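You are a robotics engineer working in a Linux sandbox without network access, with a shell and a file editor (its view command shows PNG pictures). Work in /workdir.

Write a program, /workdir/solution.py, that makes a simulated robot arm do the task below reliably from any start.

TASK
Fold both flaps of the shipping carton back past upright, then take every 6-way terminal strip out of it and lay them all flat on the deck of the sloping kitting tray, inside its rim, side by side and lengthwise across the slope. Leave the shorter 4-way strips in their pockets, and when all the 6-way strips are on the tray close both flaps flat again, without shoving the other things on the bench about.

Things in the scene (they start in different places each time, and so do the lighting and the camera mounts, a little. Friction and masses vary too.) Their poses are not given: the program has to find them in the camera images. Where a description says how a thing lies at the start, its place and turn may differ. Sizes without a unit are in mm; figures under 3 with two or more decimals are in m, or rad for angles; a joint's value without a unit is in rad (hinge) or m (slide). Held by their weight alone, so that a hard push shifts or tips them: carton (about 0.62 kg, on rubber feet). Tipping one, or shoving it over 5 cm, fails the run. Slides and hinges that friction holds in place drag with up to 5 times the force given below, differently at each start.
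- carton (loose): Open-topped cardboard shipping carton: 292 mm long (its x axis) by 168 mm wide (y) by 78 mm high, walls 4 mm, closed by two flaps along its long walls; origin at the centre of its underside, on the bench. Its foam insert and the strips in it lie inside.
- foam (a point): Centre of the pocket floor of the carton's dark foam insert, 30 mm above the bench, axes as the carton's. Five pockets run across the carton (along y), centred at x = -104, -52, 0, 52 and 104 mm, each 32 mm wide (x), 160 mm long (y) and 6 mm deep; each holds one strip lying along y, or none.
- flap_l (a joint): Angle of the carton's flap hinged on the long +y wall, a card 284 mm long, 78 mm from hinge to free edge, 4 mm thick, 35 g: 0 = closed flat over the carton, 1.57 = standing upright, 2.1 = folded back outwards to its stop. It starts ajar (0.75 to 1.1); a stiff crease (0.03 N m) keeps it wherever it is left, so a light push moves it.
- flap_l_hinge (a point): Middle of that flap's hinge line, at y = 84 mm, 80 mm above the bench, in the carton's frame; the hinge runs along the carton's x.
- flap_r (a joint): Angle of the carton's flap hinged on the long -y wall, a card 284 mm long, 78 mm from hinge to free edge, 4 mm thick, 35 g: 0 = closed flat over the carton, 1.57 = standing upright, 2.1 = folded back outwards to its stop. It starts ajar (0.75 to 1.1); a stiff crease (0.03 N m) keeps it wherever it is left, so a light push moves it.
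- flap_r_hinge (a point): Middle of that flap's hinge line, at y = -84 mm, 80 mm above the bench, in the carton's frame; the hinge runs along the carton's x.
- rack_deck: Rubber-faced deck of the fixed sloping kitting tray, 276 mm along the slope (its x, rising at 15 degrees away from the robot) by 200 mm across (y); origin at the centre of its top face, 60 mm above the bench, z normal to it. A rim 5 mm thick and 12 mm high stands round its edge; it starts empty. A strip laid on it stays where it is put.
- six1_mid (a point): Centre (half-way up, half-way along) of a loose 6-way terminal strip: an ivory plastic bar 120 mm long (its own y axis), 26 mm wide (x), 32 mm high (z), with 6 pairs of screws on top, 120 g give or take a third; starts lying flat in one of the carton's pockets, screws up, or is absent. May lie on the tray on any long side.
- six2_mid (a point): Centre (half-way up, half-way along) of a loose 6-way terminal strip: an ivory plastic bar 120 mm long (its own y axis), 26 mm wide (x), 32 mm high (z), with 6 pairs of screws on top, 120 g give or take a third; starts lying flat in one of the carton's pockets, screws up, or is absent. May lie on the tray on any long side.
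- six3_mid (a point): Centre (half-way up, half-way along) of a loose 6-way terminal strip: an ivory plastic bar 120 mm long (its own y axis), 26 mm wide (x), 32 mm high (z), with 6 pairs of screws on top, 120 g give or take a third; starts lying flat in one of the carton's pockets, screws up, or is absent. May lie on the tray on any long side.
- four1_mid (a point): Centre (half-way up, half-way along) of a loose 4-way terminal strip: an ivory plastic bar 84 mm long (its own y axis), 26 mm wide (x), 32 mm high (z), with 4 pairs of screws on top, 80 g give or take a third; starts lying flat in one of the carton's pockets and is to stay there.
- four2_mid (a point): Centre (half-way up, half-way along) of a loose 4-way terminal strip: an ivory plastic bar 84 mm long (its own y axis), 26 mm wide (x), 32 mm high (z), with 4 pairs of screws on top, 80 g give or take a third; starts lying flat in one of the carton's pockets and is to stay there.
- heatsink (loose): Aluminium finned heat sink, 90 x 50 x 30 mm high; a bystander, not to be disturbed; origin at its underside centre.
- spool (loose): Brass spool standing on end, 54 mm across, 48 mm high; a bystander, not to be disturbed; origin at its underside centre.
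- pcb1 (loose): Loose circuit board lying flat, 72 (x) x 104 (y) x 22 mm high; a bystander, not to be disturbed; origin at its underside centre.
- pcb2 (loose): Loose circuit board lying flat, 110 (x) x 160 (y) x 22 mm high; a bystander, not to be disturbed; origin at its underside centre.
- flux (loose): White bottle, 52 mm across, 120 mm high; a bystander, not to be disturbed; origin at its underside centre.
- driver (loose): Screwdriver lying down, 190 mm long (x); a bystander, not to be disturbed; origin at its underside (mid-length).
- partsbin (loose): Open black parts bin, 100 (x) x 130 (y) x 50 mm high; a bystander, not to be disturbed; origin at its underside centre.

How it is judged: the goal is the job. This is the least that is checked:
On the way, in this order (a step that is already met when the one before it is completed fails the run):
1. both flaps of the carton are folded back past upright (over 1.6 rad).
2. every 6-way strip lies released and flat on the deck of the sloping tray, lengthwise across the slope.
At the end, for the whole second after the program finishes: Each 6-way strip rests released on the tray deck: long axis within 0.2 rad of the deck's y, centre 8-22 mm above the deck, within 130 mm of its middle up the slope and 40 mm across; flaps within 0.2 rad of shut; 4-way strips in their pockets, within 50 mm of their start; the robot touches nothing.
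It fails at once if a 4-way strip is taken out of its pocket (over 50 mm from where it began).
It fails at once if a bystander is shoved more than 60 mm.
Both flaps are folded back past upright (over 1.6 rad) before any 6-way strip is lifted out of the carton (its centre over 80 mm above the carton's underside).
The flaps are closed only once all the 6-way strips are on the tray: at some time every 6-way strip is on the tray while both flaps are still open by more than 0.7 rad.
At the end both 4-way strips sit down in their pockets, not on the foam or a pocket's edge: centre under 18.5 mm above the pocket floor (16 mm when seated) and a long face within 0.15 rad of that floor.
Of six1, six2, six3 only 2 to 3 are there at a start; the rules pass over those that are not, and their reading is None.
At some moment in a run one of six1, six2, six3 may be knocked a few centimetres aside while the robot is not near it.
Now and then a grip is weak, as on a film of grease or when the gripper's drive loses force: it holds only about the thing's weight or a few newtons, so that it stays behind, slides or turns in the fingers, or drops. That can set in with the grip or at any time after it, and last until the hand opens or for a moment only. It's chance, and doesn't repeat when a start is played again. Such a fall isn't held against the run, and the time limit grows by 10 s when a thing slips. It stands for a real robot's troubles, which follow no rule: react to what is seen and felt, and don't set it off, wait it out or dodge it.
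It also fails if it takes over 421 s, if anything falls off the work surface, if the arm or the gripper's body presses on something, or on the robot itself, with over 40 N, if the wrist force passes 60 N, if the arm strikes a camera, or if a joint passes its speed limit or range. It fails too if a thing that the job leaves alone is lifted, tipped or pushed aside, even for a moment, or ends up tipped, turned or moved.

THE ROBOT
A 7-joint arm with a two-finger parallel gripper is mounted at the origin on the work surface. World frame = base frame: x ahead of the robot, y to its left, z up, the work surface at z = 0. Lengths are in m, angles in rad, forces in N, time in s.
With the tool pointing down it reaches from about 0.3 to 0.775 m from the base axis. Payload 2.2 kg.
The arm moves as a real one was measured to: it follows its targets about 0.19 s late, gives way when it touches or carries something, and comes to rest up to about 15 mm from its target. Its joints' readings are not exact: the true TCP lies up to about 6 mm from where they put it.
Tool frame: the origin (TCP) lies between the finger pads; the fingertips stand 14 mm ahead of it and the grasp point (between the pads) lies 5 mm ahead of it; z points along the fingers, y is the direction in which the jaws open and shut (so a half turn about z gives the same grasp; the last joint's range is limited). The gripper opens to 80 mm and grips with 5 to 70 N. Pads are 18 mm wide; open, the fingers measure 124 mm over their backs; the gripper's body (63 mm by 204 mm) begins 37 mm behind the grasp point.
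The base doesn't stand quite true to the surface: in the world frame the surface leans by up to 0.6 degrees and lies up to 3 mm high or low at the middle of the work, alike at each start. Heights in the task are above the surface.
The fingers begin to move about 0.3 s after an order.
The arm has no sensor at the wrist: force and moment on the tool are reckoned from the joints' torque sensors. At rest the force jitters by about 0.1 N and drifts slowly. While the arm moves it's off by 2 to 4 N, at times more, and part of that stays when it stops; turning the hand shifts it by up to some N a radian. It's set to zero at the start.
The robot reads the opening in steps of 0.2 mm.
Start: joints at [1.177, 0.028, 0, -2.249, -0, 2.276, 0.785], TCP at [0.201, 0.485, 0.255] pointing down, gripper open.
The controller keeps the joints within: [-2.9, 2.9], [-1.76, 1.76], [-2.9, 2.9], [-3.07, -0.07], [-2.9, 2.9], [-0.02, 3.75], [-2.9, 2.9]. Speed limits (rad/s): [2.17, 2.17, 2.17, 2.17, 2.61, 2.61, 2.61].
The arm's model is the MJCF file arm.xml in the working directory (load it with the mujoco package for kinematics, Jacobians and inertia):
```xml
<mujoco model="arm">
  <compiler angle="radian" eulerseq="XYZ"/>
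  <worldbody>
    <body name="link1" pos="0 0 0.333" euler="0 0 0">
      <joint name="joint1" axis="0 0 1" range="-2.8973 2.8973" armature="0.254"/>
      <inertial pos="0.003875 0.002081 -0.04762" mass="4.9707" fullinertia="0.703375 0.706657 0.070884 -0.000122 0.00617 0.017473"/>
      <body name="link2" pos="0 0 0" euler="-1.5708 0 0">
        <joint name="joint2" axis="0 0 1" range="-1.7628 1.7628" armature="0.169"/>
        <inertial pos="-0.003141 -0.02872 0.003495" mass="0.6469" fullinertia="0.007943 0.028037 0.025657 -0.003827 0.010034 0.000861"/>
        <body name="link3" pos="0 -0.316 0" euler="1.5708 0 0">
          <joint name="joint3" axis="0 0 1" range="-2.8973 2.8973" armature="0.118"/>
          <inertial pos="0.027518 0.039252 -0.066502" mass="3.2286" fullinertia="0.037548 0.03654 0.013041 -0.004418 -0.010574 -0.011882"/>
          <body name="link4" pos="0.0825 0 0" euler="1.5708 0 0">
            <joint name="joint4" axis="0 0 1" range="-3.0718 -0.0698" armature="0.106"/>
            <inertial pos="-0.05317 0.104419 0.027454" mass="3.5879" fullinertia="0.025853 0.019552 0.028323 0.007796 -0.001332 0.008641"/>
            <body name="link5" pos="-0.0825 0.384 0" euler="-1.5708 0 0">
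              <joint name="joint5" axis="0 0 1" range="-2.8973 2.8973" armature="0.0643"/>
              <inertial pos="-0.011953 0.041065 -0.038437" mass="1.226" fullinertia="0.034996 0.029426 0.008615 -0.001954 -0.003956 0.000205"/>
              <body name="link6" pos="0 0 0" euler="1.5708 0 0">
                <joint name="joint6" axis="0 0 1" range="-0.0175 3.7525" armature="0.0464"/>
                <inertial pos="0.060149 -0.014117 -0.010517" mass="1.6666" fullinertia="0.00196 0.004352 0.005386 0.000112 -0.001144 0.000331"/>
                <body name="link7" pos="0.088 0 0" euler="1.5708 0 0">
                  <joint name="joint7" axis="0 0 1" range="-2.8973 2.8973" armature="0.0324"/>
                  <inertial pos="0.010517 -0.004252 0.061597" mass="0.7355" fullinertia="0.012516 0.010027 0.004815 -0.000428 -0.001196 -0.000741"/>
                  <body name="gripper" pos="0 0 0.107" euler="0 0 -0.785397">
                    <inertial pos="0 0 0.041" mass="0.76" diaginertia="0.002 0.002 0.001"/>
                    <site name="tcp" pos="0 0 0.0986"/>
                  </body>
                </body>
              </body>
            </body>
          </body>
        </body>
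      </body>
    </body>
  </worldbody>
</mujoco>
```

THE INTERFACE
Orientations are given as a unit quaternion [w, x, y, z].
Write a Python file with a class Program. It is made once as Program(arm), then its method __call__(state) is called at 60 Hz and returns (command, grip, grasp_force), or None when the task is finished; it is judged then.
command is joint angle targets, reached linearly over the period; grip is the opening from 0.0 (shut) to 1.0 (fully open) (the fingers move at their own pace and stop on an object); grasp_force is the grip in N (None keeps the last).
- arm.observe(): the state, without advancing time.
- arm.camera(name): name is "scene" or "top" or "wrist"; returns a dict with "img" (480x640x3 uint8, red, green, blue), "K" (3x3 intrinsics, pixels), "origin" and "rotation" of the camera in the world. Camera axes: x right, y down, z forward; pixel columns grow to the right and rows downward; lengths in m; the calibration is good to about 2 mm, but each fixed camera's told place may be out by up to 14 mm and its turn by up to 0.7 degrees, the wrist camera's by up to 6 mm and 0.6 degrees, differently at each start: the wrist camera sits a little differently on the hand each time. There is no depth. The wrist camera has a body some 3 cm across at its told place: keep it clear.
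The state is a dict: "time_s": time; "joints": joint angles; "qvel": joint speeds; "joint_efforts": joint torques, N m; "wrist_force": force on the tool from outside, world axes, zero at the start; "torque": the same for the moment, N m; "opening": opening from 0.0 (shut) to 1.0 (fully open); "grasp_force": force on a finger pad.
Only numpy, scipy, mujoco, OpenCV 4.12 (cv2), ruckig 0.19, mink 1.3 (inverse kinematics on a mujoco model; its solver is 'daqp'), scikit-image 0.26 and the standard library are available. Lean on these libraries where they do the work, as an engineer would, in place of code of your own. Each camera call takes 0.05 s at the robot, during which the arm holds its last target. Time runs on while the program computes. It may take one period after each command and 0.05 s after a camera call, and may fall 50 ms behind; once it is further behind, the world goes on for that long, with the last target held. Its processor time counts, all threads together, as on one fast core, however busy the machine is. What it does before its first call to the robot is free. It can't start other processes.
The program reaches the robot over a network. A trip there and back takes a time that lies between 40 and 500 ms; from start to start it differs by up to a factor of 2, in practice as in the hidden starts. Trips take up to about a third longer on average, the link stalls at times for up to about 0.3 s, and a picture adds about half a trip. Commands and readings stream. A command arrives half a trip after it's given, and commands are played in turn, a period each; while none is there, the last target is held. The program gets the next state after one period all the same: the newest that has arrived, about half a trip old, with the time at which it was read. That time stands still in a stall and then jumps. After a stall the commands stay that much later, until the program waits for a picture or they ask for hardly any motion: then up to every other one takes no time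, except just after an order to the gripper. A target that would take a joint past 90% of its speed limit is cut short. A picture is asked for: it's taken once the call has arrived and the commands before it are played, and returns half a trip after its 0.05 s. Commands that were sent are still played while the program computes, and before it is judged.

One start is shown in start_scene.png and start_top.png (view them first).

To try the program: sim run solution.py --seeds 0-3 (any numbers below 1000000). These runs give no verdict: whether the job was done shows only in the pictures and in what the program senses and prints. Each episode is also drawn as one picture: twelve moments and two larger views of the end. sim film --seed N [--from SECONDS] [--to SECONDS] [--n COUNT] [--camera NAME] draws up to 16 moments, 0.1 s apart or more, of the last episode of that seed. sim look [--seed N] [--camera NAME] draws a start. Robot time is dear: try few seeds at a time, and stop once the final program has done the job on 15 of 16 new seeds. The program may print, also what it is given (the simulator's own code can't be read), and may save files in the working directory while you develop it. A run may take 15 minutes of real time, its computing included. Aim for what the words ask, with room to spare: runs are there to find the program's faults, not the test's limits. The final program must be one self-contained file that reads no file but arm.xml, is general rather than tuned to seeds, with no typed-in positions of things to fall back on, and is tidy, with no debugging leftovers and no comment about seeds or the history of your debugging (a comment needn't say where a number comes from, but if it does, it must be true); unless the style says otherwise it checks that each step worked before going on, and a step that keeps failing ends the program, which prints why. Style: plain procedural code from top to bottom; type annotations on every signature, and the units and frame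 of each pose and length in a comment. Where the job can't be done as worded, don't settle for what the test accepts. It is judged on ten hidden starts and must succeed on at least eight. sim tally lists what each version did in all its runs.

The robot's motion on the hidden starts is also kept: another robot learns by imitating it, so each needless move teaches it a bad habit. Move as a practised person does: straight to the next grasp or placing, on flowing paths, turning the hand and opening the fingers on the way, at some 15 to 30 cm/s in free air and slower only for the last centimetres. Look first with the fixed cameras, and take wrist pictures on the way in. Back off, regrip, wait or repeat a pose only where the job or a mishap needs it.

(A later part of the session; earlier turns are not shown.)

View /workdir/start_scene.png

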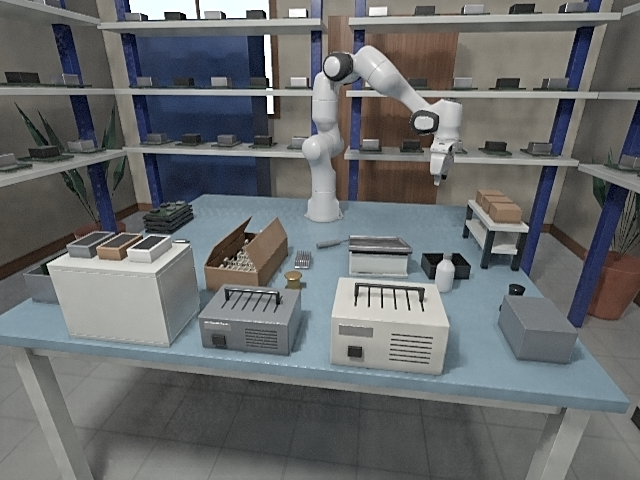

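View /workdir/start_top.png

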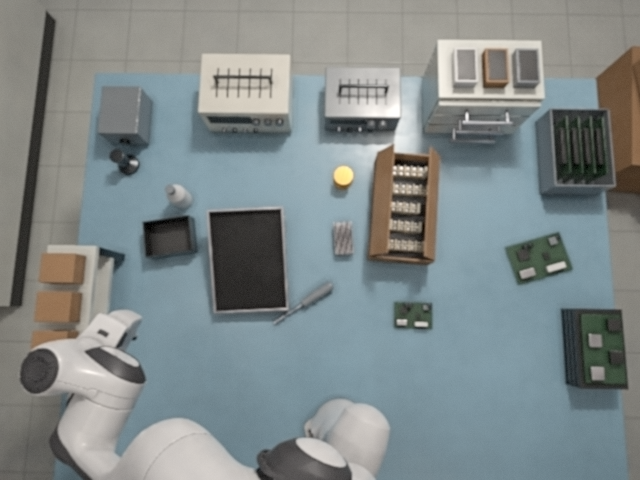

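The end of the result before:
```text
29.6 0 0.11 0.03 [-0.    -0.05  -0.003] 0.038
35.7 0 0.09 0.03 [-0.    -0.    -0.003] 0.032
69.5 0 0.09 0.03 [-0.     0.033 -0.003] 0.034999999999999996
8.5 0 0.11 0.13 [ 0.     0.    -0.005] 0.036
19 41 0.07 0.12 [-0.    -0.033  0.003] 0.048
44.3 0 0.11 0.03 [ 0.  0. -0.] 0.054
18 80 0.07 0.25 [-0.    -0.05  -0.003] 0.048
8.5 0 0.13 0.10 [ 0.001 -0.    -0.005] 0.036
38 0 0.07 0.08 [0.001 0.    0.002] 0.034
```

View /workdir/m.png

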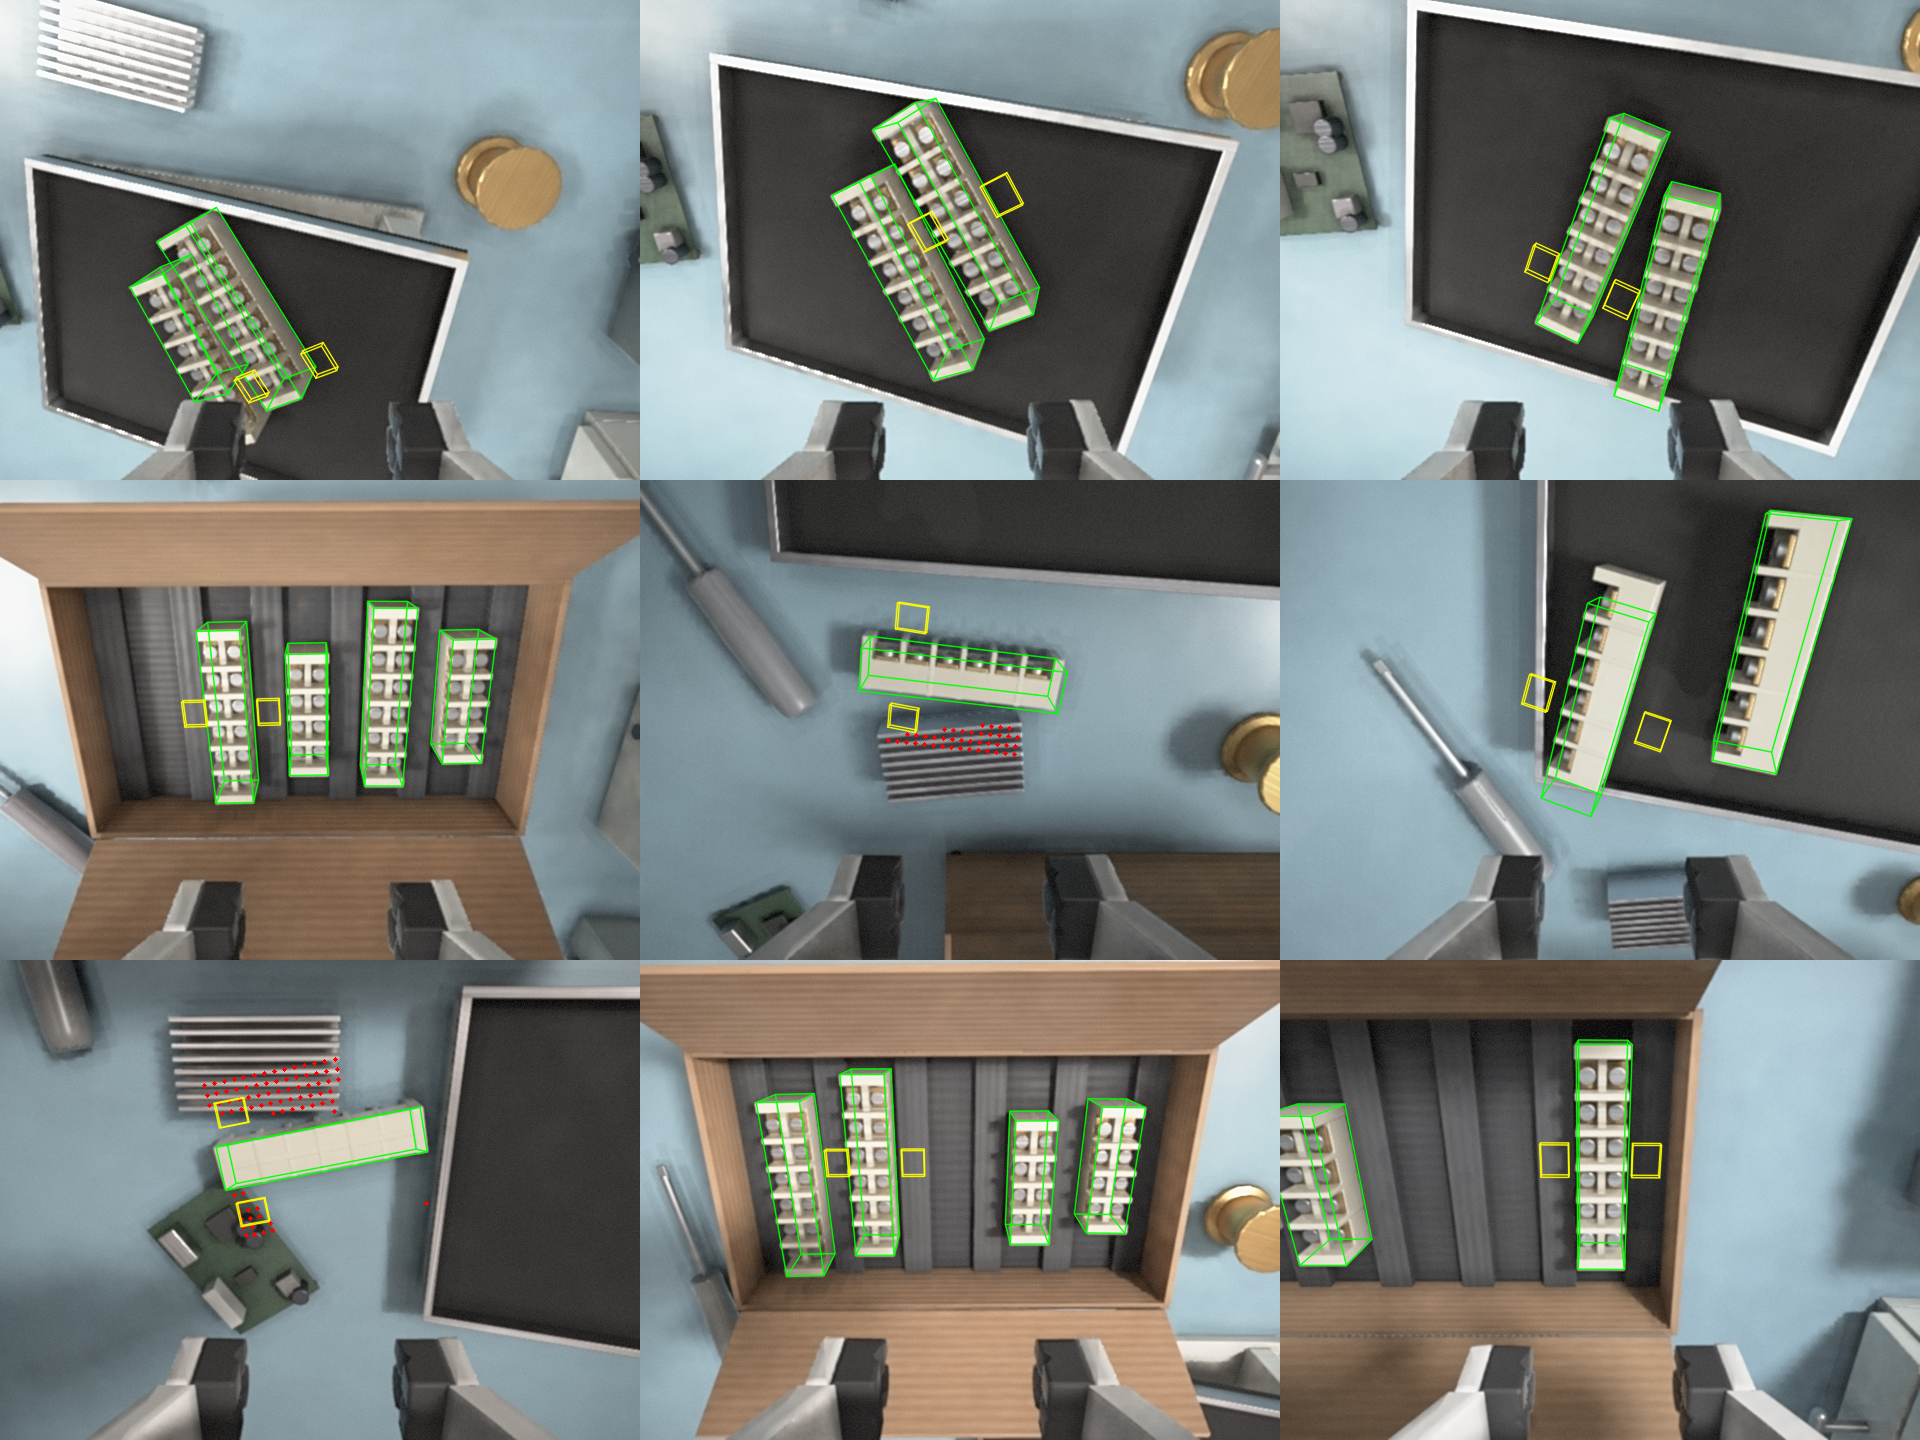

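```bash
cd /workdir && python - <<'E'
import ast
t=ast.parse(open('solution.py').read())
for n in ast.walk(t):
    if isinstance(n,ast.FunctionDef):
        if n.returns is None or any(a.annotation is None and a.arg!='self' for a in n.args.args): print('unannotated',n.name)
names=[n.id for n in ast.walk(t) if isinstance(n,ast.Name) and isinstance(n.ctx,ast.Load)]
for n in t.body:
    d=[n.name] if hasattr(n,'name') else [x.id for x in ast.walk(n) if isinstance(x,ast.Name) and isinstance(x.ctx,ast.Store)]
    for x in d:
        if x not in names: print('unused',x)
E
md5sum solution.py; sim run solution.py --seeds 100-103
```

```text
unused Program
c3d75304cace4863da8cfbcfc2c1549c  solution.py
seed 100: ran (81.1 s, 6.09 s of it while the program computed)
  peaks (forces smoothed over 0.04 s; joint_speed as a share of its limit): {'wrist_N': 15.12, 'joint_speed': 0.56}
  printed:
    no firm hold on the strip; trying again
    stopped: the strips keep failing to reach their places on the tray
seed 101: ran (51.37 s, 1.09 s of it while the program computed)
  peaks (forces smoothed over 0.04 s; joint_speed as a share of its limit): {'wrist_N': 8.99, 'joint_speed': 0.44}
  printed:
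    done: 3 strips are on the tray and the carton is closed
seed 102: ran (50.92 s, 1.05 s of it while the program computed)
  peaks (forces smoothed over 0.04 s; joint_speed as a share of its limit): {'wrist_N': 8.23, 'joint_speed': 0.39}
  printed:
    done: 3 strips are on the tray and the carton is closed
seed 103: ran (42.11 s, 0.82 s of it while the program computed)
  peaks (forces smoothed over 0.04 s; joint_speed as a share of its limit): {'wrist_N': 8.23, 'joint_speed': 0.43}
  printed:
    done: 2 strips are on the tray and the carton is closed
seed 100 drawn, picture: /workdir/pics/film_50_100.png
seed 101 drawn, picture: /workdir/pics/film_50_101.png
seed 102 drawn, picture: /workdir/pics/film_50_102.png
seed 103 drawn, picture: /workdir/pics/film_50_103.png
4 run
```

View /workdir/pics/film_50_100.png

```bash
cd /workdir && sim film --seed 100 --from 8 --to 53 --n 16 --camera wrist
```

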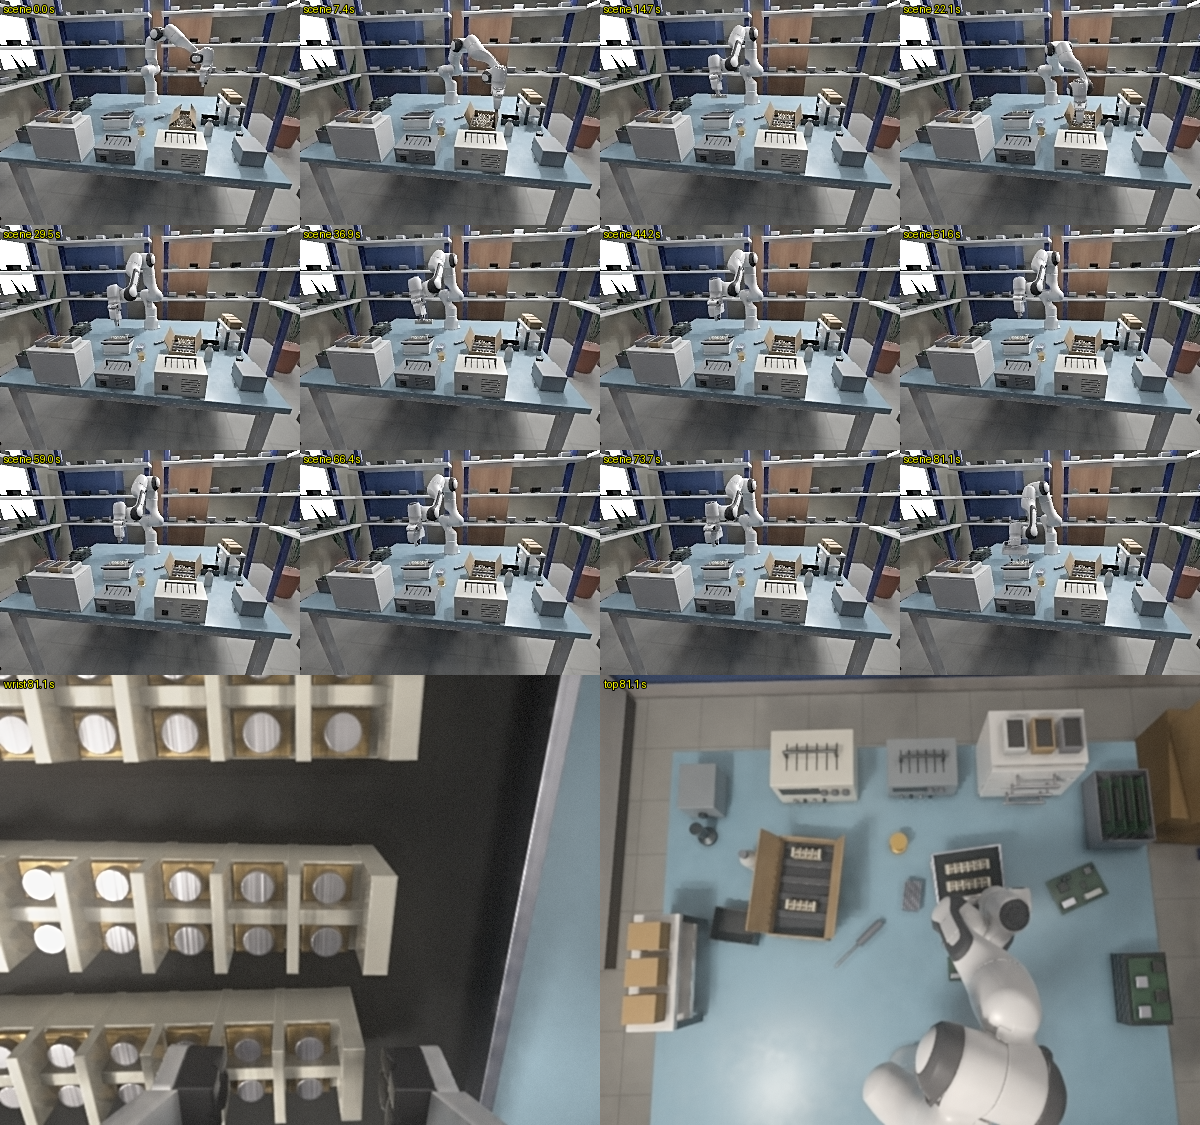

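```text
picture: /workdir/pics/part_1_100.png
```

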